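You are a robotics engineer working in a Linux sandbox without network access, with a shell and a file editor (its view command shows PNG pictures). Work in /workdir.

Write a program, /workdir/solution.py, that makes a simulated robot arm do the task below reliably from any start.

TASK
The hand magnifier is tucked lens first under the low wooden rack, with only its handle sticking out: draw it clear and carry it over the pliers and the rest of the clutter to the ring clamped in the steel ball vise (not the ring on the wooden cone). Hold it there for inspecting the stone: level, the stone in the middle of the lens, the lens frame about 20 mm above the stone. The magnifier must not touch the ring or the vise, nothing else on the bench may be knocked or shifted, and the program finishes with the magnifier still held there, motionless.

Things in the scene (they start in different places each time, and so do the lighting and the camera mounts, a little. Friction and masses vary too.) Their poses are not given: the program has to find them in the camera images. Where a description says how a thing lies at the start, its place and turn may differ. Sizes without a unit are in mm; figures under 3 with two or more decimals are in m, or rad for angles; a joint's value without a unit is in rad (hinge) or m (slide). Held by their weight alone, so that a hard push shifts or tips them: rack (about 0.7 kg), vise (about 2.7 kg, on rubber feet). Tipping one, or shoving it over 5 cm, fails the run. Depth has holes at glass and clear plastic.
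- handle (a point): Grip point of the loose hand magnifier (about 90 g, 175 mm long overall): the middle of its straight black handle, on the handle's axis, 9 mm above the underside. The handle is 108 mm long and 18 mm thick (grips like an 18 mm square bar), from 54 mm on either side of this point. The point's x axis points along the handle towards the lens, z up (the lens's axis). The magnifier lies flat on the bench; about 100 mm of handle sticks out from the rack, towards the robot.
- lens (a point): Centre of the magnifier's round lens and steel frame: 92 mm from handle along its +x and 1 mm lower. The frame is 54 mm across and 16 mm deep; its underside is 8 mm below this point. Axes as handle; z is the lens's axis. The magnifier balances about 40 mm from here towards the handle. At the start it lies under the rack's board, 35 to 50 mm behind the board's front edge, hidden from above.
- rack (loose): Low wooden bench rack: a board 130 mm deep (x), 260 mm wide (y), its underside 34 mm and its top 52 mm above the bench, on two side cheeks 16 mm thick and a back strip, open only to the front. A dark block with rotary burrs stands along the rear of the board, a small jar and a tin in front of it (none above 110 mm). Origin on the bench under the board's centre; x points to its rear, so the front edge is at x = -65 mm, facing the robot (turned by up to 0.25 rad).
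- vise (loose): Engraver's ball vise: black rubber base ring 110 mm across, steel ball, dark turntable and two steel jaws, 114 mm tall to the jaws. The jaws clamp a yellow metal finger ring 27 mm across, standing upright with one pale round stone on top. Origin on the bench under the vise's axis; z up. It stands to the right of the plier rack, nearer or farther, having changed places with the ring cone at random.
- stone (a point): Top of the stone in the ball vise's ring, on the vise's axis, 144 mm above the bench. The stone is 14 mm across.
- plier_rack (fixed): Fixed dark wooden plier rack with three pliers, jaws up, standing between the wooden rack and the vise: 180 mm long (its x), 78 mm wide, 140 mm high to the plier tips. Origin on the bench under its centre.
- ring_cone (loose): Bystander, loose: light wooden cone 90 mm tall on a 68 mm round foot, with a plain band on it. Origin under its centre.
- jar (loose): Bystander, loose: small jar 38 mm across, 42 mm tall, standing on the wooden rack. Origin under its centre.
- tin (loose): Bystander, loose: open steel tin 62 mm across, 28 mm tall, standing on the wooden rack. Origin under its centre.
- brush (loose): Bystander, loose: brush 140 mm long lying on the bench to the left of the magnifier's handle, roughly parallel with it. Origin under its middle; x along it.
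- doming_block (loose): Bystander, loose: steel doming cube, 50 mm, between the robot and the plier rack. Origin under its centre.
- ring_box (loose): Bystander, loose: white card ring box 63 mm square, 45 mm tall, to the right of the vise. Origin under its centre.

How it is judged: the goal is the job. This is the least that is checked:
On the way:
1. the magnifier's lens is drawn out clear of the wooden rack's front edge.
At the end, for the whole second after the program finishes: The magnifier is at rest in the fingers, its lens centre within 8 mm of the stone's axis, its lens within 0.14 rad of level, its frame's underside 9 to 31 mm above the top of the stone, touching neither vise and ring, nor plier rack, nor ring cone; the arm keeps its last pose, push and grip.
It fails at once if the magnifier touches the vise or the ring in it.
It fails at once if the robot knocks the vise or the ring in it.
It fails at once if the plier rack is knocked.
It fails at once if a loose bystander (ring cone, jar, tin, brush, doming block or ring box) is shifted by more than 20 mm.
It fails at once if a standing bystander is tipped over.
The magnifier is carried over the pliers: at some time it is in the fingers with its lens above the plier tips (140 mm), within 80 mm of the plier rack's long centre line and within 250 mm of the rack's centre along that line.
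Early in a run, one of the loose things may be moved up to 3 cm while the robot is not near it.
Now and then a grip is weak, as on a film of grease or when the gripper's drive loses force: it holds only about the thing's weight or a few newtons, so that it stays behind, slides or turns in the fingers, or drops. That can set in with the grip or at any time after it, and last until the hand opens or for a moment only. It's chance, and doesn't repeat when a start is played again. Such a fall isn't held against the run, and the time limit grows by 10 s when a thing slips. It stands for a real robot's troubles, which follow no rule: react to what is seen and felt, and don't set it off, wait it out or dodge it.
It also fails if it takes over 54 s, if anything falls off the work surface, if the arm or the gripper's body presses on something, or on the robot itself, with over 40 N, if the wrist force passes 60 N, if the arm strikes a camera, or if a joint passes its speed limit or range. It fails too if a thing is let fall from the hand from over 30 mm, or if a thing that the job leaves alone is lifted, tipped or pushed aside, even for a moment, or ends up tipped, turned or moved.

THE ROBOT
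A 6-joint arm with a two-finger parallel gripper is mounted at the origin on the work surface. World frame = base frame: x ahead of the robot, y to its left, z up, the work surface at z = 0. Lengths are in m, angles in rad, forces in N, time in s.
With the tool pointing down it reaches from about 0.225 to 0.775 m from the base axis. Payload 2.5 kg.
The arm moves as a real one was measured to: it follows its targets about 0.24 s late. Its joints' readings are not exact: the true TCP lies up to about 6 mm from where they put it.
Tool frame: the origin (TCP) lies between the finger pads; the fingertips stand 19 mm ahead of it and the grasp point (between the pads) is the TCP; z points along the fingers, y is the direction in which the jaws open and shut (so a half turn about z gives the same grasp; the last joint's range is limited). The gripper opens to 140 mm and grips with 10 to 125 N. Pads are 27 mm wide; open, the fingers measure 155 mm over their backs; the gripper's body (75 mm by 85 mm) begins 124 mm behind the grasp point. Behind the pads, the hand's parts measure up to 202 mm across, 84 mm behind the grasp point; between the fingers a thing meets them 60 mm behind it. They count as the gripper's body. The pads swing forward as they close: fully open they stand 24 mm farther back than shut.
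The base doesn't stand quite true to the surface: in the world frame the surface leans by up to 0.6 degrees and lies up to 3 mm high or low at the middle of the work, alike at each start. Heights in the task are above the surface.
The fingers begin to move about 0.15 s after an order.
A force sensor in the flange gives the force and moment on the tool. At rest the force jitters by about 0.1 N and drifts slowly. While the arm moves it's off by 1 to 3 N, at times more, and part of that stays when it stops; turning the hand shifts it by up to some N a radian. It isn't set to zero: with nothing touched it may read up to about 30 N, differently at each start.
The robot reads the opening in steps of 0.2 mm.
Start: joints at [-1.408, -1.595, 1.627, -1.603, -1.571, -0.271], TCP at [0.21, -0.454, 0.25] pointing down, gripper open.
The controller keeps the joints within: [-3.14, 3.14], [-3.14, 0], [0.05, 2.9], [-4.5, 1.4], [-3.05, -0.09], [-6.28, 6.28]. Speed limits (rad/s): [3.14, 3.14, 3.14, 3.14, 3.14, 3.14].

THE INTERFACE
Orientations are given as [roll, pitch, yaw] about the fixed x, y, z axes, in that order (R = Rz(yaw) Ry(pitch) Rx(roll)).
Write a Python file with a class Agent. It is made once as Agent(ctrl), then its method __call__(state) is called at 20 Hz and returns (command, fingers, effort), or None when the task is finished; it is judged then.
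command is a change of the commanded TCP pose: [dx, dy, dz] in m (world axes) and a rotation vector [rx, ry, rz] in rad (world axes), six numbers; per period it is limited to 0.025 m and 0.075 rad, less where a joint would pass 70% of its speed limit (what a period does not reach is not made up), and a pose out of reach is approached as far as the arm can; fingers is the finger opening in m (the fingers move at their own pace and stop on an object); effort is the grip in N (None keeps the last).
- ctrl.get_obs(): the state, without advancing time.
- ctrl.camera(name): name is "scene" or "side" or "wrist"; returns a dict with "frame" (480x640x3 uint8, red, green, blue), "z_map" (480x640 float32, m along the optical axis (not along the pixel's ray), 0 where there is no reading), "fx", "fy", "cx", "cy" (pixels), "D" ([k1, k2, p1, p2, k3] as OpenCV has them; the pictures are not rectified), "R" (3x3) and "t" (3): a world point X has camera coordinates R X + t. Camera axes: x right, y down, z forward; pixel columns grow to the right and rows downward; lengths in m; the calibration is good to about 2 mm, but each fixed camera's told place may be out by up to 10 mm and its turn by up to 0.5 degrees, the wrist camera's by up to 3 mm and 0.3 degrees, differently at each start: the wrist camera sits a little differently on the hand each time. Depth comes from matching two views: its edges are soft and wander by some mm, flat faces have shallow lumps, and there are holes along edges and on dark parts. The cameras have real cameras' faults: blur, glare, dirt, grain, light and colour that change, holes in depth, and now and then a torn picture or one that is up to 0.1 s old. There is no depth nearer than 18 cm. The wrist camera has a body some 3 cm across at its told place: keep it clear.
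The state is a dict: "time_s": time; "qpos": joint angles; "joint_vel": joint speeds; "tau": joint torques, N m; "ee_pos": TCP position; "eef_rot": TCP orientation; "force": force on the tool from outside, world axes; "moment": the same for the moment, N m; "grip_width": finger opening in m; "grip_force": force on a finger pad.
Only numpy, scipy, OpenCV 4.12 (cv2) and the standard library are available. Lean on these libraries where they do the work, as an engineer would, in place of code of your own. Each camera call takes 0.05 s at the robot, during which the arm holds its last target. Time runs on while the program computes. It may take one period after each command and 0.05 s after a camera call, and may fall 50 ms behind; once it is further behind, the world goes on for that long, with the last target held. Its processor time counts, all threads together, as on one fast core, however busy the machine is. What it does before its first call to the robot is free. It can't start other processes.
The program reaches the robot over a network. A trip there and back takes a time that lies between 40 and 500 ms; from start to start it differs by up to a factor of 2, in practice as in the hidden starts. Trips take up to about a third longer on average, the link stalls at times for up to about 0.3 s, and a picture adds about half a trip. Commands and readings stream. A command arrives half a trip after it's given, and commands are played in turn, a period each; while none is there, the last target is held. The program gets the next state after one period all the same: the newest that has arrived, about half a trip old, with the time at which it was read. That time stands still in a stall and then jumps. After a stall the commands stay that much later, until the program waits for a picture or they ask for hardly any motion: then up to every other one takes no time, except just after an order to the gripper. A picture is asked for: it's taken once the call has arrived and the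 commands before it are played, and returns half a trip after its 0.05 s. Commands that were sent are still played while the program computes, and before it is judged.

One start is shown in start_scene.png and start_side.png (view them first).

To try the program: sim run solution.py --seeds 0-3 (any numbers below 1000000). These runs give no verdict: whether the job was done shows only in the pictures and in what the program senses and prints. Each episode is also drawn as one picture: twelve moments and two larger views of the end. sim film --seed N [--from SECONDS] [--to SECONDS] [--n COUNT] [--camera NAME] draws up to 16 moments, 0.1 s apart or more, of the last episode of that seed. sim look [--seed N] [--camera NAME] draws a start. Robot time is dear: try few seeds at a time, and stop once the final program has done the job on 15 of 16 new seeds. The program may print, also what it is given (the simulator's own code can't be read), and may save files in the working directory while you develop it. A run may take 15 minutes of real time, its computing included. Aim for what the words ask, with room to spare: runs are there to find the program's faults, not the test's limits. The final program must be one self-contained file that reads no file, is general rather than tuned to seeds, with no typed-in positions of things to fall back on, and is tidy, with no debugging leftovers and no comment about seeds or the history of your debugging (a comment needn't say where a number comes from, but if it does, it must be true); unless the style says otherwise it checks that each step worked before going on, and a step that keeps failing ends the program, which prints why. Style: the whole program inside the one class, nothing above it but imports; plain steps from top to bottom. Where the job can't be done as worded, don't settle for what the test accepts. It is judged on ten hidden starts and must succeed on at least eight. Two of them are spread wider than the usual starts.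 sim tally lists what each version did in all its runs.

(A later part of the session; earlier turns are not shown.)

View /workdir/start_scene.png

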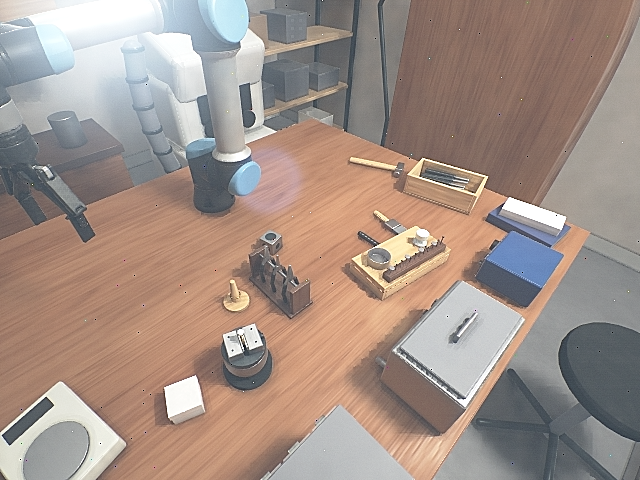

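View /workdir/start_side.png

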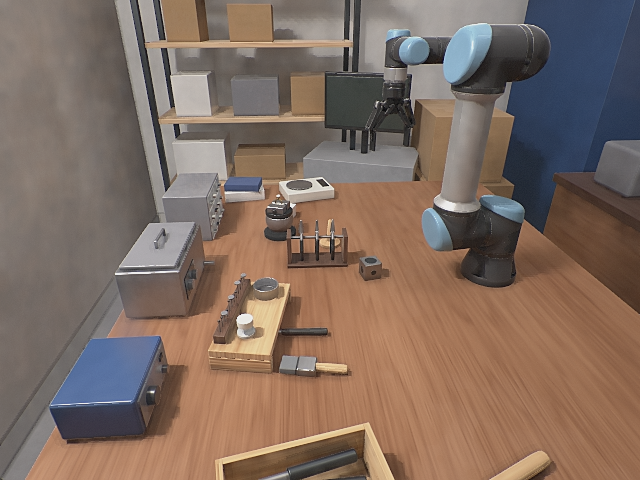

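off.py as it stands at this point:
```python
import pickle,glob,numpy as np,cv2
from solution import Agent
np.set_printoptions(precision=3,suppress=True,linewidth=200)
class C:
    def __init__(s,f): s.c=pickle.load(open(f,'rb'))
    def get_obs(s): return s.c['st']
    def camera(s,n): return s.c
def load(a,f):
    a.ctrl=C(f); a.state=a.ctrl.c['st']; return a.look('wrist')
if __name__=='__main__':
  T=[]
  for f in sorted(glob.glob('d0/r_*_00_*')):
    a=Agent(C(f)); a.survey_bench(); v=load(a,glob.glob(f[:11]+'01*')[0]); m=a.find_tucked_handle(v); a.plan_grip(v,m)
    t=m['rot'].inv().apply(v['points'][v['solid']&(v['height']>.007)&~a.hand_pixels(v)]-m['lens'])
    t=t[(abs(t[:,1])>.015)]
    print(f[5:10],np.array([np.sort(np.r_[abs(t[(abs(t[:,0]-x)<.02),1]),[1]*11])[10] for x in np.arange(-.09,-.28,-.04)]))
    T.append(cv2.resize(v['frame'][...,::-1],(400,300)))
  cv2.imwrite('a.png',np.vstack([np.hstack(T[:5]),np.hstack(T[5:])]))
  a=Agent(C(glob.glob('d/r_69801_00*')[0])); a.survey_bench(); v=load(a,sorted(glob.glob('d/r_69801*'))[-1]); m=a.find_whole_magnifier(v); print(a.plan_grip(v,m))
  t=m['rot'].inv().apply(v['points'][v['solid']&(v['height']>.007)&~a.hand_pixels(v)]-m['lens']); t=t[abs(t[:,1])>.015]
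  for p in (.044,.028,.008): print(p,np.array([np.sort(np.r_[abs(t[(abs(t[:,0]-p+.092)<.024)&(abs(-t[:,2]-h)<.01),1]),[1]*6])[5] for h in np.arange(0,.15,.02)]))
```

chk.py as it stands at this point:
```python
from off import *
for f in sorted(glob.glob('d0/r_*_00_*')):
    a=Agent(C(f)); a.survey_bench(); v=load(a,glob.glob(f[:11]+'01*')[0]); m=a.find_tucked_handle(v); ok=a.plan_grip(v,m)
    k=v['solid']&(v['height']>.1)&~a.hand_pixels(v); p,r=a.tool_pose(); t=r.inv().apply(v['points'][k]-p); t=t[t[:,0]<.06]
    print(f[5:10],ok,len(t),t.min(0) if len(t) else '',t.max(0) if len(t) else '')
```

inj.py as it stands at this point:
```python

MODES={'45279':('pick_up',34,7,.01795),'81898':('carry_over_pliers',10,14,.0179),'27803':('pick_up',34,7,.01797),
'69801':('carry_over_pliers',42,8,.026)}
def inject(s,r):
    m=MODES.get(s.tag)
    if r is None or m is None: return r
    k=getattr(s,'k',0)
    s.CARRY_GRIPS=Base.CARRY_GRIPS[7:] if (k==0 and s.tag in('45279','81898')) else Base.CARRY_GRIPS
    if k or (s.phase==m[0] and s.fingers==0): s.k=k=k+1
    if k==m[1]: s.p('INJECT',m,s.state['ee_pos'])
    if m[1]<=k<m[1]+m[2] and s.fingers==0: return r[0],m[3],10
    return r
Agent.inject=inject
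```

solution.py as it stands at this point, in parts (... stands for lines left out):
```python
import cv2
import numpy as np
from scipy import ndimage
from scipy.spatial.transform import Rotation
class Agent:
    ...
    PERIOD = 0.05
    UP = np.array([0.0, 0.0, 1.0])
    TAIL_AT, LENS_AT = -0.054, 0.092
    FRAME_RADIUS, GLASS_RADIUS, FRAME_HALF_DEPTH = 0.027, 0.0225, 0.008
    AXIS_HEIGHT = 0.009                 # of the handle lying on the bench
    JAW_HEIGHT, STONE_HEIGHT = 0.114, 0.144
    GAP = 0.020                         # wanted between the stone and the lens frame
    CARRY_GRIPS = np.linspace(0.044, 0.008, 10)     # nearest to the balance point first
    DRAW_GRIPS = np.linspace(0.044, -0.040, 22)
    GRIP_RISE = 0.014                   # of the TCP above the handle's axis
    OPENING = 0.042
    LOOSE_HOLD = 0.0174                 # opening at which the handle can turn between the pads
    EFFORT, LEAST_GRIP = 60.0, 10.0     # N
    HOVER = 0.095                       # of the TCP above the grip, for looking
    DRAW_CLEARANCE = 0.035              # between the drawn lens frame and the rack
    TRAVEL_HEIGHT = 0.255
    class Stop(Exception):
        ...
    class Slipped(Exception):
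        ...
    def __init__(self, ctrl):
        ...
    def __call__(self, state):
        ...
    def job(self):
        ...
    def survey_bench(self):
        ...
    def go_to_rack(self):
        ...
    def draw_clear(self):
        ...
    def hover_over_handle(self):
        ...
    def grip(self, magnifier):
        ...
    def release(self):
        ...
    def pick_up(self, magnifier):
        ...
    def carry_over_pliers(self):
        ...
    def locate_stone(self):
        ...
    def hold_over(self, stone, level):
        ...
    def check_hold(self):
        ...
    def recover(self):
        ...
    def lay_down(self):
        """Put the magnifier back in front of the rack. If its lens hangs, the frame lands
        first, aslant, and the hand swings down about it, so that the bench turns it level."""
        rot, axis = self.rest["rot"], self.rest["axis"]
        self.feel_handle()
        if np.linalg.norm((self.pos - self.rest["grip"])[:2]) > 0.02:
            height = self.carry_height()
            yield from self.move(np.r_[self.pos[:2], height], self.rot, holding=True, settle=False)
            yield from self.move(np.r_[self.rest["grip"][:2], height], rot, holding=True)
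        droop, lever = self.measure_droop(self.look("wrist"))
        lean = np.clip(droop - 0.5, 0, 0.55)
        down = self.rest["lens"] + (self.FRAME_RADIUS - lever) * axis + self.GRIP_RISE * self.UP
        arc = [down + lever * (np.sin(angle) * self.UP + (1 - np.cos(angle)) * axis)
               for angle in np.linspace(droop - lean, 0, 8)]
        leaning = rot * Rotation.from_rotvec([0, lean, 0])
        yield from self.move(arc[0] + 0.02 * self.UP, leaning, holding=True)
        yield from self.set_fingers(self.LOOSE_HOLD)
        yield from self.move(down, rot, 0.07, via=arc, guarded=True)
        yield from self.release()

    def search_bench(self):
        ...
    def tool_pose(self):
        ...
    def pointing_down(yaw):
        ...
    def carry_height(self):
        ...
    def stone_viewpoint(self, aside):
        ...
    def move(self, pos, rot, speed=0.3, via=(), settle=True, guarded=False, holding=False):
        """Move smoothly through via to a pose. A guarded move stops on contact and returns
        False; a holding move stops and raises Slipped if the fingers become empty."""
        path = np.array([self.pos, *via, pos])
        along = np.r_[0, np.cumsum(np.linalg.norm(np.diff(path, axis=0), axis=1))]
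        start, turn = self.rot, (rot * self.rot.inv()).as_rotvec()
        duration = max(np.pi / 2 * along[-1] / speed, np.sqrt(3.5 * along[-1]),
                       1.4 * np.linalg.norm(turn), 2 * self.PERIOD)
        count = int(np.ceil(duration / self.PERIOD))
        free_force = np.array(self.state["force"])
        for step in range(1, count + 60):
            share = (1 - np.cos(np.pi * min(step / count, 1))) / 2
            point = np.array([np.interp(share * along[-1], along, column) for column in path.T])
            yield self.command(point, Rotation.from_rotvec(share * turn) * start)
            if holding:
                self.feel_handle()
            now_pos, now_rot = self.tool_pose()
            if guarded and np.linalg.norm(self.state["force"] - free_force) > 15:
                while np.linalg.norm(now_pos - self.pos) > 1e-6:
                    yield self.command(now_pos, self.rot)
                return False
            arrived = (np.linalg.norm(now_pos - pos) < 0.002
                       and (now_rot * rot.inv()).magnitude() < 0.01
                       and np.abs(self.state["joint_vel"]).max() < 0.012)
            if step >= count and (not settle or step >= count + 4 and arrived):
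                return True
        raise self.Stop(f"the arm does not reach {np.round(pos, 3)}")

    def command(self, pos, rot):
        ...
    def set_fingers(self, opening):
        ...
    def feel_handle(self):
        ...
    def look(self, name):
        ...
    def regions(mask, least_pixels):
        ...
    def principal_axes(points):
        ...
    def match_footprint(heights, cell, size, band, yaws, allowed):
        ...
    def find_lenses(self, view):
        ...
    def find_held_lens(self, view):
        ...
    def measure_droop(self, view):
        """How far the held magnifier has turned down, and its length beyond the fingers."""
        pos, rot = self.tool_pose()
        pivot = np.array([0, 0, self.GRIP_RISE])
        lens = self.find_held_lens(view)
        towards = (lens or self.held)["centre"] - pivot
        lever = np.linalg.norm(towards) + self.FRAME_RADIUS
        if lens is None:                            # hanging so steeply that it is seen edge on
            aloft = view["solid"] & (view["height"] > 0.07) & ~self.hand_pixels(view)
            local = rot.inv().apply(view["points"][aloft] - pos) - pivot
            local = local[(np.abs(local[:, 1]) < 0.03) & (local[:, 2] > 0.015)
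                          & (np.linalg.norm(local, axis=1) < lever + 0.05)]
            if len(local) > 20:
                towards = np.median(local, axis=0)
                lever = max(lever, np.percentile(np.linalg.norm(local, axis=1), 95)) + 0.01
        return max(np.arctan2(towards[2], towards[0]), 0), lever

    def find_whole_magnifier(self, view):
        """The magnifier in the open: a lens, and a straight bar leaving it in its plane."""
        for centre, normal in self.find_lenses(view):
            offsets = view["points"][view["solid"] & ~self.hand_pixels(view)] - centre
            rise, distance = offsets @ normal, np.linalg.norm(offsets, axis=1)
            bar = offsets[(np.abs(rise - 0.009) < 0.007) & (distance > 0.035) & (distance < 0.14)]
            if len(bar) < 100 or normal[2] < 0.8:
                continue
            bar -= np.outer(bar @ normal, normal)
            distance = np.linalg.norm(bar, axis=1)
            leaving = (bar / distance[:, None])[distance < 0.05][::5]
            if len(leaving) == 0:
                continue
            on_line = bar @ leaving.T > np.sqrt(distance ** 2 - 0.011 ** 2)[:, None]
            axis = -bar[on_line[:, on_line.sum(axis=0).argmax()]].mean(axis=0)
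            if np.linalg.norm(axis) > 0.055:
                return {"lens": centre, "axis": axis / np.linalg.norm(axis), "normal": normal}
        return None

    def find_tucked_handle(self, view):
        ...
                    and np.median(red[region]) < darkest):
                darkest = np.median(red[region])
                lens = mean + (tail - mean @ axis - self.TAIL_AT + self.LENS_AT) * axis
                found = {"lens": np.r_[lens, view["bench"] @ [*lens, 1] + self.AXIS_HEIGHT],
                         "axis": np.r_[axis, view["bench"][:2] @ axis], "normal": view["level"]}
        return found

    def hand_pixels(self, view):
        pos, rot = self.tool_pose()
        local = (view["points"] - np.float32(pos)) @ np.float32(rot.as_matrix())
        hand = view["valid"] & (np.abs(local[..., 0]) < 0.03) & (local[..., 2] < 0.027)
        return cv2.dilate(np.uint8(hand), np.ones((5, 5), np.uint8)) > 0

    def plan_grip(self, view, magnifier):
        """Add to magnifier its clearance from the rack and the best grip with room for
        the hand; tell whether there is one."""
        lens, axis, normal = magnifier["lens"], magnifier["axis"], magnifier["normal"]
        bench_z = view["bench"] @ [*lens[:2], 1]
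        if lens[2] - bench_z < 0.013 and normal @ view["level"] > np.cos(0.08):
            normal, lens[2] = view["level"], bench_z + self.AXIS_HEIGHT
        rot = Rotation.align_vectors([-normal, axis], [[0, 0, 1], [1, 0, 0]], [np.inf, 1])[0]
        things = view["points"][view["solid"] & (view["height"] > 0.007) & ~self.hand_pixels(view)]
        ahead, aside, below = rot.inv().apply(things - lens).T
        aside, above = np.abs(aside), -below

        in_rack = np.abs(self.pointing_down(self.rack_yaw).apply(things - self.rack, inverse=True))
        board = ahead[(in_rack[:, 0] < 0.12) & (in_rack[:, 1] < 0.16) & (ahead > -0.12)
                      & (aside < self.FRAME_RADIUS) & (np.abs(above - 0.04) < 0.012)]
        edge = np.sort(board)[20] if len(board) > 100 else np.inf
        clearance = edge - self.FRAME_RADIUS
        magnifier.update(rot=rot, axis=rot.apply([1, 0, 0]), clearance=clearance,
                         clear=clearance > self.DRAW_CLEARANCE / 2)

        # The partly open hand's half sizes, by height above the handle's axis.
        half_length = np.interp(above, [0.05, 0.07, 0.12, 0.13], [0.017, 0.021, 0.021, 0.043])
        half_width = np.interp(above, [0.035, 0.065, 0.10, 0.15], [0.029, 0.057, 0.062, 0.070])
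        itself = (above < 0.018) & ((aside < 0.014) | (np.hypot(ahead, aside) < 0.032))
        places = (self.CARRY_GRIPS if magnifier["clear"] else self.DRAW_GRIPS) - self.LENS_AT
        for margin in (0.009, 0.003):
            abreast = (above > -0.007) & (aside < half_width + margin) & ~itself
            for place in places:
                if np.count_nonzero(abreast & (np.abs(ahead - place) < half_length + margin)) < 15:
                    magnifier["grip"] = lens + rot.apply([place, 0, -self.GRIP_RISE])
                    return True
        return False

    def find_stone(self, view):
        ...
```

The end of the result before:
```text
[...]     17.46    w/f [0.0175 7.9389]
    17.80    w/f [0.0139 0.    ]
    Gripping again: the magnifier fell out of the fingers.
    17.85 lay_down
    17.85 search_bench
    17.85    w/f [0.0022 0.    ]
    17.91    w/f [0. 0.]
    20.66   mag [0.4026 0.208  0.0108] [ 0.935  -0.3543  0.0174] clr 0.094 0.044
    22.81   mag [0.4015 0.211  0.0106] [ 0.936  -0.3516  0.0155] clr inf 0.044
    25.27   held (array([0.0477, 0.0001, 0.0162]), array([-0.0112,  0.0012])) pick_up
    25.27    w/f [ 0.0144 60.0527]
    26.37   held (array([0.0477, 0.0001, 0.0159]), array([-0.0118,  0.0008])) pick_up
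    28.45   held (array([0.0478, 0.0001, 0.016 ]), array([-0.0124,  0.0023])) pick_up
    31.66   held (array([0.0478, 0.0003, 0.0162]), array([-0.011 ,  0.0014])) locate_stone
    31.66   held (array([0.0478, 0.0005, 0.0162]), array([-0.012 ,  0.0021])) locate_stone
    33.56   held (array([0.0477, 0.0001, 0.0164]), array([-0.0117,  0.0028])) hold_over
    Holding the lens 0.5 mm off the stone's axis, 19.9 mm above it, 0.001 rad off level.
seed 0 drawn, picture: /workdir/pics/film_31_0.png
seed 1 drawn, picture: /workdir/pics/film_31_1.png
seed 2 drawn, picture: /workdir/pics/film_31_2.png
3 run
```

```bash
cd /workdir; sim film --seed 0 --from 19.5 --to 24.5 --n 12 --camera side; cat > chk.py <<'E'
from off import *
a=Agent(C(glob.glob('d/r_81898_00*')[0])); a.survey_bench(); T=[]
for f in sorted(glob.glob('d/r_81898*draw*'))[3:]:
    v=load(a,f); m=a.find_whole_magnifier(v); ok=a.plan_grip(v,m)
    L=(v['points']-m['lens'])@m['rot'].as_matrix()
    k=v['solid']&(v['height']>.007)&~a.hand_pixels(v)&(abs(L[...,0]+.06)<.06)&(abs(L[...,1])<.075)&((L[...,2]<-.018)|(abs(L[...,1])>.014)&(np.hypot(L[...,0],L[...,1])>.032))
    print(ok,k.sum(),L[k][::max(1,k.sum()//4)].tolist()[:4], a.ctrl.c['z_map'][k][:5])
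    im=v['frame'][...,::-1].copy(); im[~v['valid']]=(255,0,0); im[cv2.dilate(k.astype('u1'),np.ones((3,3)))>0]=(0,255,0); T.append(im)
cv2.imwrite('a.png',np.hstack([T[0],T[3]]))
for f in glob.glob('d/r_*lay*'):
    v=load(a,f); a.held={'centre':np.array([.076,0,.016])}; print(f,a.measure_droop(v))
E
python3 chk.py; ls -t pics | head -1
```

View /workdir/a.png

```text
picture: /workdir/pics/part_1_0.png
True 9 [[-0.11372112103543756, -0.050267603895723156, 0.0011514545684273437], [-0.11313354163094014, 0.05128210419709377, -0.14430294669987703], [-0.11348869226304605, -0.05265542826719444, -0.1468470685346964], [-0.11966585708046548, 0.05482262436221479, -0.13934489038096984]] [0.333 0.183 0.191 0.198 0.188]
False 37 [[-0.012484583258926277, 0.04026507915367791, 0.0003861589110393861], [-0.08973296131365768, -0.03816240790408781, 0.0008404166164122774], [-0.11950272630522664, -0.037344784437823214, -0.002617177360637118], [-0.06106664539152717, 0.05562401588160076, -0.23268825750784786]] [0.429 0.428 0.429 0.429 0.429]
False 43 [[-0.00193272971867546, 0.06075951655938247, 0.0016919476033732286], [-0.047144063616813815, -0.031681925410183866, -0.0016712688465229412], [-0.10027228951447022, -0.03984423667225391, 0.0018563748244402399], [-0.06090840577801664, 0.05466593852336137, -0.23866028483801013]] [0.431 0.426 0.428 0.43  0.427]
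True 23 [[-0.011729257552344746, 0.041388485443926495, 0.001119282719730188], [-0.026090292892906028, 0.07385526049950683, 0.000660970643429179], [-0.09463685563730738, 0.05421453833712525, 0.0008334082658506207], [-0.061815470217680205, 0.03002757498072849, -0.22121187588703164]] [0.43  0.428 0.429 0.43  0.43 ]
False 23 [[-0.08705814111612649, -0.026782357515660198, -0.11101031948745463], [-0.08636034054199387, 0.02604045639392504, -0.13490873444577173], [-0.0969632354324697, -0.023199214820802797, -0.13061132434146075], [-0.08737304430912728, 0.022894311332765576, -0.15479826915375505]] [0.224 0.206 0.213 0.202 0.2  ]
True 12 [[-0.06429365297096194, 0.0355998764805661, 0.00117597127902482], [-0.09325260470165656, -0.02773879084200727, 0.0011089519770343026], [-0.08463267259824457, 0.05169072155974063, -0.1507663314906345], [-0.09241989307048677, 0.05624402451960607, -0.1525016496409272]] [0.328 0.329 0.332 0.334 0.217]
d/r_81898_11_wrist_lay_down.pkl (np.float64(1.9347648278168816), np.float64(0.12501539190226707))
d/r_45279_09_wrist_lay_down.pkl (np.float64(2.065062976208706), np.float64(0.13675727446726957))
part_1_0.png
```

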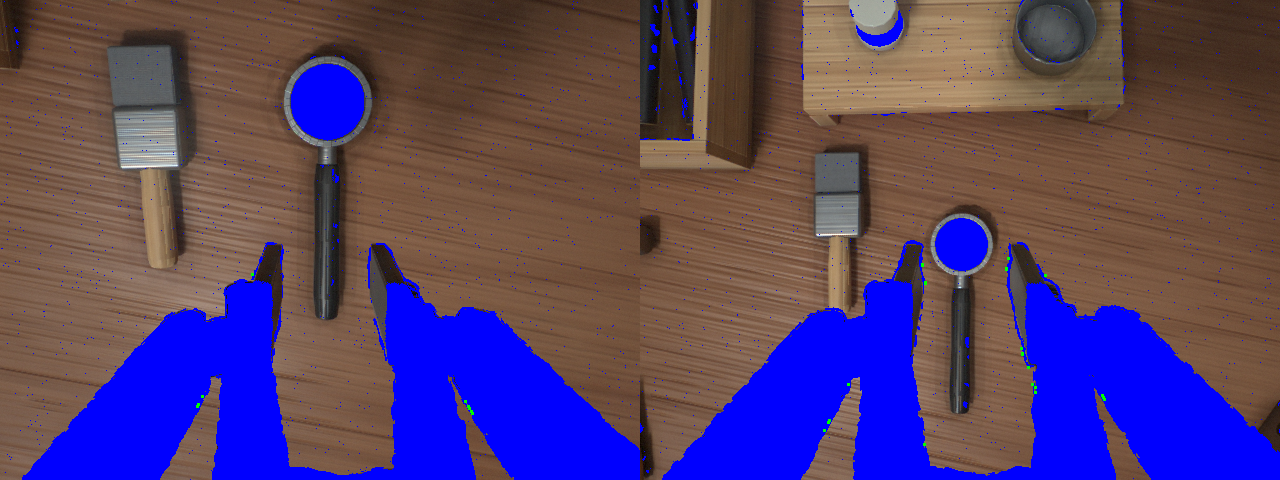

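```bash
cd /workdir; python3 - <<'E'
s=open('solution.py').read()
def R(a,b):
    global s
    assert s.count(a)==1,a
    s=s.replace(a,b)
i=s.index('        lean = np.clip'); j=s.index('        yield from self.move(arc[0]')
s=s[:i]+'''        landing, way = self.rest["lens"] + self.FRAME_RADIUS * axis, 1
        if droop > np.pi / 2:                       # swung past plumb: lay it the other way round
            landing, way = self.rest["lens"] + (self.TAIL_AT - self.LENS_AT) * axis, -1
            droop = np.pi - droop
        lean = np.clip(droop - 0.5, 0, 0.55)
        arc = [landing + self.GRIP_RISE * self.UP
               + lever * (np.sin(angle) * self.UP - np.cos(angle) * way * axis)
               for angle in np.linspace(droop - lean, 0, 8)]
        leaning = rot * Rotation.from_rotvec([0, way * lean, 0])
'''+s[j:]
R("self.move(down, rot, 0.07","self.move(arc[-1], rot, 0.07")
R('''        duration = max(''','''        if abs(self.state["qpos"][5] - turn[2]) > 4.5 and abs(turn[2]) > 1:
            turn *= 1 - 2 * np.pi / np.linalg.norm(turn)    # the long way, for the last joint
        duration = max(''')
R('''        things = view["points"][view["solid"] & (view["height"] > 0.007) & ~self.hand_pixels(view)]
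''','''        things = self.points_above(view, 0.007)
''')
R('''            offsets = view["points"][view["solid"] & ~self.hand_pixels(view)] - centre
''','''            offsets = self.points_above(view, 0.007) - centre
''')
R('''            aloft = view["solid"] & (view["height"] > 0.07) & ~self.hand_pixels(view)
            local = rot.inv().apply(view["points"][aloft] - pos) - pivot
''','''            local = rot.inv().apply(self.points_above(view, 0.07) - pos) - pivot
''')
i=s.index('    def hand_pixels'); j=s.index('    def plan_grip')
s=s[:i]+'''    def points_above(self, view, height):
        """The points higher than height above the bench, without the hand and stray specks."""
        pos, rot = self.tool_pose()
        local = (view["points"] - np.float32(pos)) @ np.float32(rot.as_matrix())
        hand = (np.abs(local[..., 0]) < 0.03) & (local[..., 2] < 0.027)
        mask = np.uint8(view["solid"] & (view["height"] > height) & ~hand)
        return view["points"][cv2.morphologyEx(mask, cv2.MORPH_OPEN, np.ones((3, 3), np.uint8)) > 0]

'''+s[j:]
open('solution.py','w').write(s)
E
cat > chk.py <<'E'
from off import *
for g in sorted(glob.glob('d*/r_*_00_*')):
    a=Agent(C(g)); a.survey_bench(); o=[]
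    for f in sorted(glob.glob(g.split('_00_')[0]+'*draw*')):
        v=load(a,f); m=a.find_whole_magnifier(v) or a.find_tucked_handle(v); ok=a.plan_grip(v,m); o.append(ok and round(float((m['grip']-m['lens'])@m['axis']+.092),3))
    print(g,o)
E
python3 chk.py
sed -i "s/'81898':('carry_over_pliers',10,14,.0179)/'81898':('carry_over_pliers',10,5,.0179),'55182':('pick_up',34,3,.0179),'47769':('pick_up',3,12,.01795)/; s/s.tag in('45279','81898')/s.tag in('45279','81898','55182','47769')/" inj.py
cat >> wrap.py <<'E'
def _md(s,v):
    r=Base.measure_droop(s,v); s.p('droop',np.array(r)); return r
Agent.measure_droop=_md
E
rm d/r_*; cat solution.py wrap.py inj.py > devi.py; sim run devi.py --seeds 0,1,3,5 | grep -v -e 'stone' -e fit -e 'w/f' -e 'None'; 
```

```text
d/r_27803_00_scene_.pkl [0.012, 0.012, 0.044, 0.044, 0.044, 0.044]
d/r_45279_00_scene_.pkl [0.012, 0.012, 0.044, 0.044, 0.044]
d/r_81898_00_scene_.pkl [0.02, 0.02, 0.044, 0.044, 0.044, 0.044, 0.044, 0.044, 0.044]
d0/r_02140_00_scene_.pkl [0.012, 0.012, 0.044, 0.044]
d0/r_27803_00_scene_.pkl [0.012, 0.012, 0.044, 0.044]
d0/r_45279_00_scene_.pkl [0.012, 0.012, 0.044, 0.044]
d0/r_47139_00_scene_.pkl [0.012, 0.012, 0.044, 0.044]
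d0/r_47769_00_scene_.pkl [0.024, 0.024, 0.044, 0.044]
d0/r_55182_00_scene_.pkl [0.024, 0.024, 0.044, 0.044]
d0/r_55480_00_scene_.pkl [0.02, 0.02, 0.044, 0.044]
d0/r_60981_00_scene_.pkl [0.012, 0.012, 0.044, 0.044]
d0/r_69801_00_scene_.pkl [0.016, 0.016, 0.044, 0.044]
d0/r_81898_00_scene_.pkl [0.02, 0.02, 0.044, 0.044]
seed 0: ran (51.63 s, 0.44 s of it while the program computed)
  peaks (forces smoothed over 0.04 s; joint_speed as a share of its limit): {'wrist_N': 8.08, 'joint_speed': 0.33}
  printed:
    tag 45279
    5.44   mag [0.6325 0.1747 0.0145] [ 0.9864 -0.1634  0.0151] clr -0.076 0.012
    10.11   mag [0.6329 0.1748 0.0145] [ 0.9871 -0.1595  0.0155] clr -0.076 0.012
    16.59   mag [0.521  0.1929 0.0131] [ 0.9873 -0.1579  0.0149] clr inf 0.016
    19.16   held (array([ 0.0757, -0.    ,  0.0162]), array([0.0062, 0.0035])) pick_up
    20.17   held (array([ 0.0757, -0.    ,  0.016 ]), array([0.0029, 0.0035])) pick_up
    21.12 INJECT ('pick_up', 34, 7, 0.01795) [0.447  0.2051 0.125 ]
    Gripping again: the lens is no longer where it was in the hand.
    22.38 lay_down
    22.38 droop [1.9502 0.137 ]
    31.50   mag [0.3717 0.2168 0.0096] [-0.975   0.1874 -0.1196] clr inf 0.044
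    36.73   mag [0.3741 0.2176 0.0115] [-0.983   0.183  -0.0171] clr inf 0.044
    37.78   mag [0.3746 0.2173 0.0109] [-0.9834  0.1809 -0.0173] clr inf 0.044
    40.43   held (array([ 0.0488, -0.0001,  0.0148]), array([0.0072, 0.0055])) pick_up
    41.45   held (array([ 0.0487, -0.0001,  0.0148]), array([0.0115, 0.008 ])) pick_up
    43.37   held (array([ 0.0487, -0.    ,  0.0148]), array([0.0146, 0.0058])) pick_up
    50.15   held (array([0.0487, 0.    , 0.0153]), array([0.0125, 0.0062])) hold_over
seed 1: ran (41.79 s, 0.52 s of it while the program computed)
  peaks (forces smoothed over 0.04 s; joint_speed as a share of its limit): {'wrist_N': 20.64, 'joint_speed': 0.6}
  printed:
    tag 81898
    5.88   mag [0.5699 0.3732 0.0137] [0.978  0.2081 0.0152] clr -0.069 0.02
    12.03   mag [0.4646 0.353  0.0123] [0.9787 0.2049 0.0149] clr inf 0.016
    14.50   held (array([ 0.0757, -0.0024,  0.0161]), array([0.0018, 0.0037])) pick_up
    15.47   held (array([ 0.0757, -0.0024,  0.016 ]), array([0.0045, 0.0065])) pick_up
    17.48   held (array([ 0.0758, -0.0024,  0.0159]), array([0.0009, 0.0054])) pick_up
    18.06 INJECT ('carry_over_pliers', 10, 5, 0.0179) [0.3906 0.3234 0.2806]
    Gripping again: the lens is no longer where it was in the hand.
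    19.96 lay_down
    23.23   held (array([ 0.0295, -0.0027,  0.0863]), array([ 0.9086, -0.0137])) lay_down
    23.23 droop [1.1836 0.1051]
    27.96 CONTACT lay_down [0.389  0.3374 0.0272]
    29.80   mag [0.466  0.3561 0.0123] [0.9782 0.2069 0.0147] clr inf 0.044
    30.86   mag [0.4668 0.3559 0.0123] [0.978  0.2081 0.0149] clr 0.033 0.044
    33.35   held (array([ 0.048 , -0.0026,  0.0161]), array([-0.0087,  0.0012])) pick_up
    34.27   held (array([ 0.048 , -0.0026,  0.0159]), array([-0.0089,  0.0021])) pick_up
    36.10   held (array([ 0.048 , -0.0027,  0.016 ]), array([-0.0111,  0.002 ])) pick_up
    40.34   held (array([ 0.048 , -0.0026,  0.0163]), array([-0.0113, -0.0005])) hold_over
seed 3: ran (46.73 s, 0.47 s of it while the program computed)
  peaks (forces smoothed over 0.04 s; joint_speed as a share of its limit): {'wrist_N': 21.32, 'joint_speed': 0.33}
  printed:
    tag 55182
    5.54   mag [0.6106 0.232  0.013 ] [ 0.9995 -0.0271  0.0148] clr -0.066 0.024
    11.71   mag [0.5075 0.2352 0.0118] [ 0.9996 -0.0255  0.0147] clr inf 0.016
    14.17   held (array([ 0.0755, -0.0006,  0.0155]), array([0.001 , 0.0021])) pick_up
    15.16   held (array([ 0.0755, -0.0006,  0.0154]), array([0.0022, 0.0026])) pick_up
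    16.08 INJECT ('pick_up', 34, 3, 0.0179) [0.4328 0.2375 0.1346]
    17.07   held (array([ 0.0696, -0.0006,  0.0401]), array([0.3102, 0.0001])) pick_up
    17.07   held (array([ 0.0696, -0.0006,  0.04  ]), array([0.3146, 0.004 ])) pick_up
    17.07   held (array([ 0.0696, -0.0006,  0.0398]), array([0.31  , 0.0032])) pick_up
    Gripping again: the lens is no longer where it was in the hand.
    17.07 lay_down
    17.07   held (array([ 0.0696, -0.0006,  0.0398]), array([0.3112, 0.0048])) lay_down
    17.07 droop [0.3555 0.1013]
    21.35 CONTACT lay_down [0.4337 0.2372 0.0271]
    23.14   mag [0.5104 0.2358 0.0118] [ 0.9996 -0.0252  0.0145] clr inf 0.044
    24.12   mag [0.5109 0.2355 0.0118] [ 0.9996 -0.0221  0.0147] clr 0.033 0.044
    26.61   held (array([ 0.048 , -0.0005,  0.0156]), array([-0.0084, -0.0007])) pick_up
    27.57   held (array([ 0.048 , -0.0006,  0.0154]), array([-0.0109,  0.0045])) pick_up
    29.40   held (array([ 0.0473, -0.0006,  0.022 ]), array([0.0596, 0.0011])) pick_up
    29.40   held (array([ 0.0473, -0.0006,  0.0219]), array([0.0565, 0.0037])) pick_up
    29.40   held (array([ 0.0473, -0.0006,  0.0217]), array([0.0574, 0.0015])) pick_up
    Gripping again: the lens is no longer where it was in the hand.
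    29.40 lay_down
    30.75   held (array([ 0.0471, -0.0006,  0.0221]), array([0.0562, 0.0032])) lay_down
    30.75 droop [0.1703 0.0748]
    34.08 CONTACT lay_down [0.4599 0.2365 0.0282]
    35.88   mag [0.5084 0.2357 0.0117] [ 0.9996 -0.0235  0.0146] clr 0.035 0.044
    38.35   held (array([ 0.048 , -0.0005,  0.0156]), array([-0.0119, -0.0017])) pick_up
    39.33   held (array([ 0.048 , -0.0006,  0.0154]), array([-0.0075,  0.0001])) pick_up
    41.20   held (array([ 0.048 , -0.0006,  0.0154]), array([-0.0106,  0.0011])) pick_up
    45.28   held (array([ 0.0481, -0.0006,  0.0158]), array([-0.0108,  0.0014])) hold_over
seed 5: ran (32.12 s, 0.54 s of it while the program computed)
  peaks (forces smoothed over 0.04 s; joint_speed as a share of its limit): {'wrist_N': 18.3, 'joint_speed': 0.29}
  printed:
    tag 47769
    5.64   mag [0.5971 0.1719 0.0094] [ 0.9784 -0.206   0.0162] clr -0.065 0.024
    11.72   mag [0.4992 0.192  0.0083] [ 0.9781 -0.2075  0.0159] clr inf 0.016
    14.16   held (array([0.0755, 0.0002, 0.0152]), array([-0.0009,  0.0051])) pick_up
    14.39 INJECT ('pick_up', 3, 12, 0.01795) [0.425  0.2079 0.0214]
    Gripping again: the grip has lost its force.
    15.14 lay_down
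    15.14   held (array([0.0726, 0.0004, 0.0296]), array([0.1995, 0.0026])) lay_down
    15.14 droop [0.2115 0.1013]
    18.17 CONTACT lay_down [0.4271 0.2075 0.0223]
    20.07   mag [0.502  0.191  0.0083] [ 0.9768 -0.2136  0.0158] clr inf 0.044
    21.08   mag [0.5024 0.1906 0.0082] [ 0.9775 -0.2105  0.0161] clr 0.031 0.044
    23.52   held (array([0.0478, 0.0003, 0.0153]), array([-0.0109,  0.001 ])) pick_up
    24.50   held (array([0.0478, 0.0003, 0.0152]), array([-0.0143,  0.0014])) pick_up
    26.38   held (array([0.0478, 0.0003, 0.0151]), array([-0.0124,  0.0001])) pick_up
    30.68   held (array([0.0477, 0.0003, 0.0154]), array([-0.0105,  0.0022])) hold_over
seed 0 drawn, picture: /workdir/pics/film_35_0.png
seed 1 drawn, picture: /workdir/pics/film_35_1.png
seed 3 drawn, picture: /workdir/pics/film_35_3.png
seed 5 drawn, picture: /workdir/pics/film_35_5.png
4 run
```

```bash
cd /workdir; python3 - <<'E'
s=open('solution.py').read()
a='''        arc = [landing + self.GRIP_RISE * self.UP
               + lever * (np.sin(angle) * self.UP - np.cos(angle) * way * axis)
'''
assert a in s
s=s.replace(a,'''        hub = landing + (self.GRIP_RISE + 0.004) * self.UP  # the handle may have slid down the pads
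        arc = [hub + lever * (np.sin(angle) * self.UP - np.cos(angle) * way * axis)
''')
open('solution.py','w').write(s)
E
sed -n 1,265p solution.py; sim run solution.py --seeds 100-107
```

```text
import cv2
import numpy as np
from scipy import ndimage
from scipy.spatial.transform import Rotation


class Agent:
    """Draws the magnifier from under the rack and holds it over the stone in the vise.

    The steps are generators that yield one motion command per control period.
    Lengths are in m. Places along the magnifier count from the middle of its handle
    towards the lens. The tool's x axis points at the lens, so the wrist camera sees it.
    """

    PERIOD = 0.05
    UP = np.array([0.0, 0.0, 1.0])

    TAIL_AT, LENS_AT = -0.054, 0.092
    FRAME_RADIUS, GLASS_RADIUS, FRAME_HALF_DEPTH = 0.027, 0.0225, 0.008
    AXIS_HEIGHT = 0.009                 # of the handle lying on the bench
    JAW_HEIGHT, STONE_HEIGHT = 0.114, 0.144
    GAP = 0.020                         # wanted between the stone and the lens frame

    CARRY_GRIPS = np.linspace(0.044, 0.008, 10)     # nearest to the balance point first
    DRAW_GRIPS = np.linspace(0.044, -0.040, 22)
    GRIP_RISE = 0.014                   # of the TCP above the handle's axis
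    OPENING = 0.042
    LOOSE_HOLD = 0.0174                 # opening at which the handle can turn between the pads
    EFFORT, LEAST_GRIP = 60.0, 10.0     # N
    HOVER = 0.095                       # of the TCP above the grip, for looking
    DRAW_CLEARANCE = 0.035              # between the drawn lens frame and the rack
    TRAVEL_HEIGHT = 0.255

    class Stop(Exception):
        """A step keeps failing: the program ends."""

    class Slipped(Exception):
        """The magnifier has moved in the fingers or left them."""

    def __init__(self, ctrl):
        self.ctrl = ctrl
        self.state = ctrl.get_obs()
        self.pos, self.rot = self.tool_pose()       # as commanded
        self.fingers = self.state["grip_width"]
        self.rays = {}
        self.vise = self.rack = self.pliers = None
        self.rack_yaw = self.pliers_yaw = None
        self.rest = None                            # free place in front of the rack
        self.gripped = self.held = None             # lens in the tool frame: first, latest
        self.steps = self.job()

    def __call__(self, state):
        self.state = state
        try:
            return next(self.steps), self.fingers, self.EFFORT
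        except self.Stop as why:
            print(f"Stopped: {why}.")
        except StopIteration:
            pass
        return None

    # ------------------------------------------------------------------ the job

    def job(self):
        self.survey_bench()
        yield from self.go_to_rack()
        for _ in range(4):
            magnifier = yield from self.draw_clear()
            try:
                yield from self.pick_up(magnifier)
                yield from self.carry_over_pliers()
                stone, level = yield from self.locate_stone()
                yield from self.hold_over(stone, level)
                return
            except self.Slipped as why:
                print(f"Gripping again: {why}.")
                yield from self.recover()
        raise self.Stop("the magnifier keeps slipping")

    # ---------------------------------------------------------------- its steps

    def survey_bench(self):
        """Find the vise and the two racks roughly, by their footprints and heights."""
        cell = 0.005
        x, y = np.meshgrid(np.arange(0, 1, cell), np.arange(-0.9, 0.9, cell), indexing="ij")
        in_reach = (np.hypot(x, y) > 0.25) & (np.hypot(x, y) < 0.84)
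        for camera in ("scene", "scene", "side"):
            view = self.look(camera)
            index = np.rint((view["points"][view["valid"], :2] - [x[0, 0], y[0, 0]]) / cell)
            inside = ((index >= 0) & (index < x.shape)).all(axis=1)
            heights = np.zeros(x.shape, np.float32)
            np.maximum.at(heights, tuple(index[inside].astype(int).T),
                          view["height"][view["valid"]][inside])
            heights = ndimage.grey_closing(heights, 3)

            yaws = np.linspace(-0.6, 0.6, 13)
            vise_fit, vise, _ = self.match_footprint(
                heights, cell, (0.085, 0.085), (0.088, 0.15), [0.0], in_reach)
            rack_fit, rack, self.rack_yaw = self.match_footprint(
                heights, cell, (0.13, 0.26), (0.042, 0.085), yaws, in_reach & (y > y[vise] + 0.2))
            between = in_reach & (y > y[vise] + 0.06) & (y < y[rack] - 0.15)
            pliers_fit, pliers, self.pliers_yaw = self.match_footprint(
                heights, cell, (0.18, 0.05), (0.06, 0.15), yaws,
                between & (np.hypot(x - x[vise], y - y[vise]) > 0.09))
            if vise_fit > 0.45 and rack_fit > 0.35 and pliers_fit > 0.25:
                self.vise, self.rack, self.pliers = (
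                    np.array([x[at], y[at], 0.0]) for at in (vise, rack, pliers))
                return
        raise self.Stop("the vise and the two racks were not all found")

    def go_to_rack(self):
        """Bring the wrist camera over the bench in front of the rack."""
        rot = self.pointing_down(self.rack_yaw)
        front = self.rack + rot.apply([-0.14, 0, 0])
        yield from self.move(front + 0.19 * self.UP, rot, 0.45, settle=False,
                             via=[self.pliers + self.TRAVEL_HEIGHT * self.UP])
        yield from self.move(front + 0.14 * self.UP, rot)

    def draw_clear(self):
        """Pull the magnifier along its handle until it is seen lying clear of the rack."""
        for _ in range(5):
            magnifier = yield from self.hover_over_handle()
            if magnifier["clear"]:
                self.rest = self.rest or magnifier
                return magnifier
            if (yield from self.grip(magnifier)):
                pull = (magnifier["clearance"] - self.DRAW_CLEARANCE) * magnifier["axis"]
                raised = self.pos + 0.003 * self.UP
                yield from self.move(self.pos + pull, self.rot, 0.12, guarded=True,
                                     via=[raised, raised + pull])
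            yield from self.release()
        raise self.Stop("the magnifier does not come out from under the rack")

    def hover_over_handle(self):
        """Move above the grip until a fresh picture agrees with where the hand is."""
        for _ in range(6):
            view = self.look("wrist")
            magnifier = self.find_whole_magnifier(view) or self.find_tucked_handle(view)
            if magnifier is None:
                why = "the magnifier's handle was not found"
                yield from self.move(self.pos + 0.03 * self.UP, self.rot)
                continue
            if not self.plan_grip(view, magnifier):
                why = "there is no room for the fingers at the magnifier's handle"
                continue
            above = magnifier["grip"] - magnifier["rot"].apply([0, 0, self.HOVER])
            if np.linalg.norm(above - self.pos) < 0.012:
                return magnifier
            why = "the pictures of the magnifier do not agree"
            self.fingers = self.OPENING
            yield from self.move(above, magnifier["rot"], 0.25,
                                 via=[np.r_[above[:2], max(above[2], self.pos[2])]])
        raise self.Stop(why)

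    def grip(self, magnifier):
        """Go down round the handle and close; tell whether it is between the pads."""
        if self.fingers != self.OPENING:
            yield from self.set_fingers(self.OPENING)
        grip, rot = magnifier["grip"], magnifier["rot"]
        if not (yield from self.move(grip, rot, 0.12, guarded=True,
                                     via=[grip - rot.apply([0, 0, 0.045])])):
            return False
        yield from self.set_fingers(0.0)
        return (0.011 < self.state["grip_width"] < 0.024
                and self.state["grip_force"] > self.LEAST_GRIP)

    def release(self):
        yield from self.set_fingers(self.OPENING)
        yield from self.move(self.pos - self.rot.apply([0, 0, self.HOVER]), self.rot)

    def pick_up(self, magnifier):
        """Grip close to the balance point, try the hold just off the bench, then lift."""
        self.gripped = self.held = None
        if not (yield from self.grip(magnifier)):
            raise self.Slipped("the fingers did not close firmly on the handle")
        self.check_hold()
        yield from self.move(self.pos + 0.02 * self.UP, self.rot, holding=True)
        self.check_hold()
        yield from self.move(np.r_[self.pos[:2], self.carry_height()], self.rot, holding=True)
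        self.check_hold()

    def carry_over_pliers(self):
        rot = self.pointing_down(self.pliers_yaw)
        over_pliers = self.pliers - rot.apply(self.held["centre"])
        yield from self.move(self.stone_viewpoint(0.075), rot, 0.4, holding=True,
                             via=[np.r_[over_pliers[:2], self.carry_height()]])

    def locate_stone(self):
        """Look past the lens at the stone; return its top and the bench's normal."""
        for aside in (0.075, 0.11, -0.075):
            if np.linalg.norm(self.stone_viewpoint(aside) - self.pos) > 0.01:
                yield from self.move(self.stone_viewpoint(aside), self.rot, holding=True)
            seen = []
            for _ in range(3):
                view = self.check_hold()
                stone = self.find_stone(view)
                if stone is None:
                    continue
                for earlier in seen:
                    if np.linalg.norm(stone - earlier) < 0.002:
                        return (stone + earlier) / 2, view["level"]
                seen.append(stone)
        raise self.Stop("the stone in the vise was not found")

    def hold_over(self, stone, level):
        """Level the lens, lower it over the stone and see that it has stayed there."""
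        goal = stone + (self.GAP + self.FRAME_HALF_DEPTH) * level
        for _ in range(3):
            rot = Rotation.align_vectors(level, self.rot.apply(self.held["normal"]))[0] * self.rot
            pos = goal - rot.apply(self.held["centre"])
            yield from self.move(pos, rot, 0.2, holding=True,
                                 via=[np.r_[pos[:2], (pos[2] + self.pos[2]) / 2]])
            self.check_hold()
            pos, rot = self.tool_pose()
            error = pos + rot.apply(self.held["centre"]) - goal
            tilt = np.linalg.norm(rot.apply(self.held["normal"]) - level)
            if np.linalg.norm(error) < 0.0025 and tilt < 0.05:
                print(f"Holding the lens {1000 * np.hypot(*error[:2]):.1f} mm off the stone's axis, "
                      f"{1000 * (self.GAP + error[2]):.1f} mm above it, {tilt:.3f} rad off level.")
                return
        raise self.Slipped("the lens does not stay over the stone")

    def check_hold(self):
        """See that the lens still sits in the hand as it was gripped; return the picture."""
        if self.state["grip_force"] < self.LEAST_GRIP:
            raise self.Slipped("the grip has lost its force")
        for _ in range(3):
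            view = self.look("wrist")
            lens = self.find_held_lens(view)
            if lens is None:
                continue
            self.gripped, self.held = self.gripped or lens, lens
            if (np.linalg.norm(lens["centre"] - self.gripped["centre"]) < 0.005
                    and np.linalg.norm(lens["normal"] - self.gripped["normal"]) < 0.1):
                return view
        raise self.Slipped("the lens is no longer where it was in the hand")

    # ------------------------------------------------------------- after a slip

    def recover(self):
        """End with the hand open and the magnifier lying in the wrist camera's view."""
        if self.held is None:
            yield from self.release()
            return
        try:
            yield from self.lay_down()
        except self.Slipped:
            yield from self.search_bench()

    def lay_down(self):
        """Put the magnifier back in front of the rack. If its lens hangs, the frame lands
        first, aslant, and the hand swings down about it, so that the bench turns it level."""
        rot, axis = self.rest["rot"], self.rest["axis"]
        self.feel_handle()
        if np.linalg.norm((self.pos - self.rest["grip"])[:2]) > 0.02:
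            height = self.carry_height()
            yield from self.move(np.r_[self.pos[:2], height], self.rot, holding=True, settle=False)
            yield from self.move(np.r_[self.rest["grip"][:2], height], rot, holding=True)
        droop, lever = self.measure_droop(self.look("wrist"))
        landing, way = self.rest["lens"] + self.FRAME_RADIUS * axis, 1
        if droop > np.pi / 2:                       # swung past plumb: lay it the other way round
            landing, way = self.rest["lens"] + (self.TAIL_AT - self.LENS_AT) * axis, -1
            droop = np.pi - droop
        lean = np.clip(droop - 0.5, 0, 0.55)
        hub = landing + (self.GRIP_RISE + 0.004) * self.UP  # the handle may have slid down the pads
seed 100: ran (25.01 s, 0.63 s of it while the program computed)
  peaks (forces smoothed over 0.04 s; joint_speed as a share of its limit): {'wrist_N': 10.42, 'joint_speed': 0.32}
  printed:
    Holding the lens 0.5 mm off the stone's axis, 20.2 mm above it, 0.005 rad off level.
seed 101: ran (24.93 s, 0.95 s of it while the program computed)
  peaks (forces smoothed over 0.04 s; joint_speed as a share of its limit): {'wrist_N': 8.17, 'joint_speed': 0.32}
  printed:
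    Holding the lens 0.5 mm off the stone's axis, 20.1 mm above it, 0.001 rad off level.
seed 102: ran (24.22 s, 0.59 s of it while the program computed)
  peaks (forces smoothed over 0.04 s; joint_speed as a share of its limit): {'wrist_N': 10.29, 'joint_speed': 0.31}
  printed:
    Holding the lens 0.5 mm off the stone's axis, 20.3 mm above it, 0.001 rad off level.
seed 103: ran (24.32 s, 0.53 s of it while the program computed)
  peaks (forces smoothed over 0.04 s; joint_speed as a share of its limit): {'wrist_N': 6.54, 'joint_speed': 0.3}
  printed:
    Holding the lens 0.6 mm off the stone's axis, 20.1 mm above it, 0.001 rad off level.
seed 104: ran (29.74 s, 0.67 s of it while the program computed)
  peaks (forces smoothed over 0.04 s; joint_speed as a share of its limit): {'wrist_N': 8.96, 'joint_speed': 0.3}
  printed:
    Holding the lens 0.5 mm off the stone's axis, 20.1 mm above it, 0.004 rad off level.
seed 105: ran (24.77 s, 0.64 s of it while the program computed)
  peaks (forces smoothed over 0.04 s; joint_speed as a share of its limit): {'wrist_N': 8.47, 'joint_speed': 0.3}
  printed:
    Holding the lens 0.6 mm off the stone's axis, 20.1 mm above it, 0.003 rad off level.
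seed 106: ran (25.07 s, 0.59 s of it while the program computed)
  peaks (forces smoothed over 0.04 s; joint_speed as a share of its limit): {'wrist_N': 8.36, 'joint_speed': 0.33}
  printed:
    Holding the lens 0.5 mm off the stone's axis, 20.0 mm above it, 0.001 rad off level.
seed 107: ran (29.56 s, 0.63 s of it while the program computed)
  peaks (forces smoothed over 0.04 s; joint_speed as a share of its limit): {'wrist_N': 6.56, 'joint_speed': 0.31}
  printed:
    Holding the lens 0.5 mm off the stone's axis, 20.1 mm above it, 0.003 rad off level.
seed 100 drawn, picture: /workdir/pics/film_43_100.png
seed 101 drawn, picture: /workdir/pics/film_43_101.png
seed 102 drawn, picture: /workdir/pics/film_43_102.png
seed 103 drawn, picture: /workdir/pics/film_43_103.png
seed 104 drawn, picture: /workdir/pics/film_43_104.png
seed 105 drawn, picture: /workdir/pics/film_43_105.png
seed 106 drawn, picture: /workdir/pics/film_43_106.png
seed 107 drawn, picture: /workdir/pics/film_43_107.png
8 run
```

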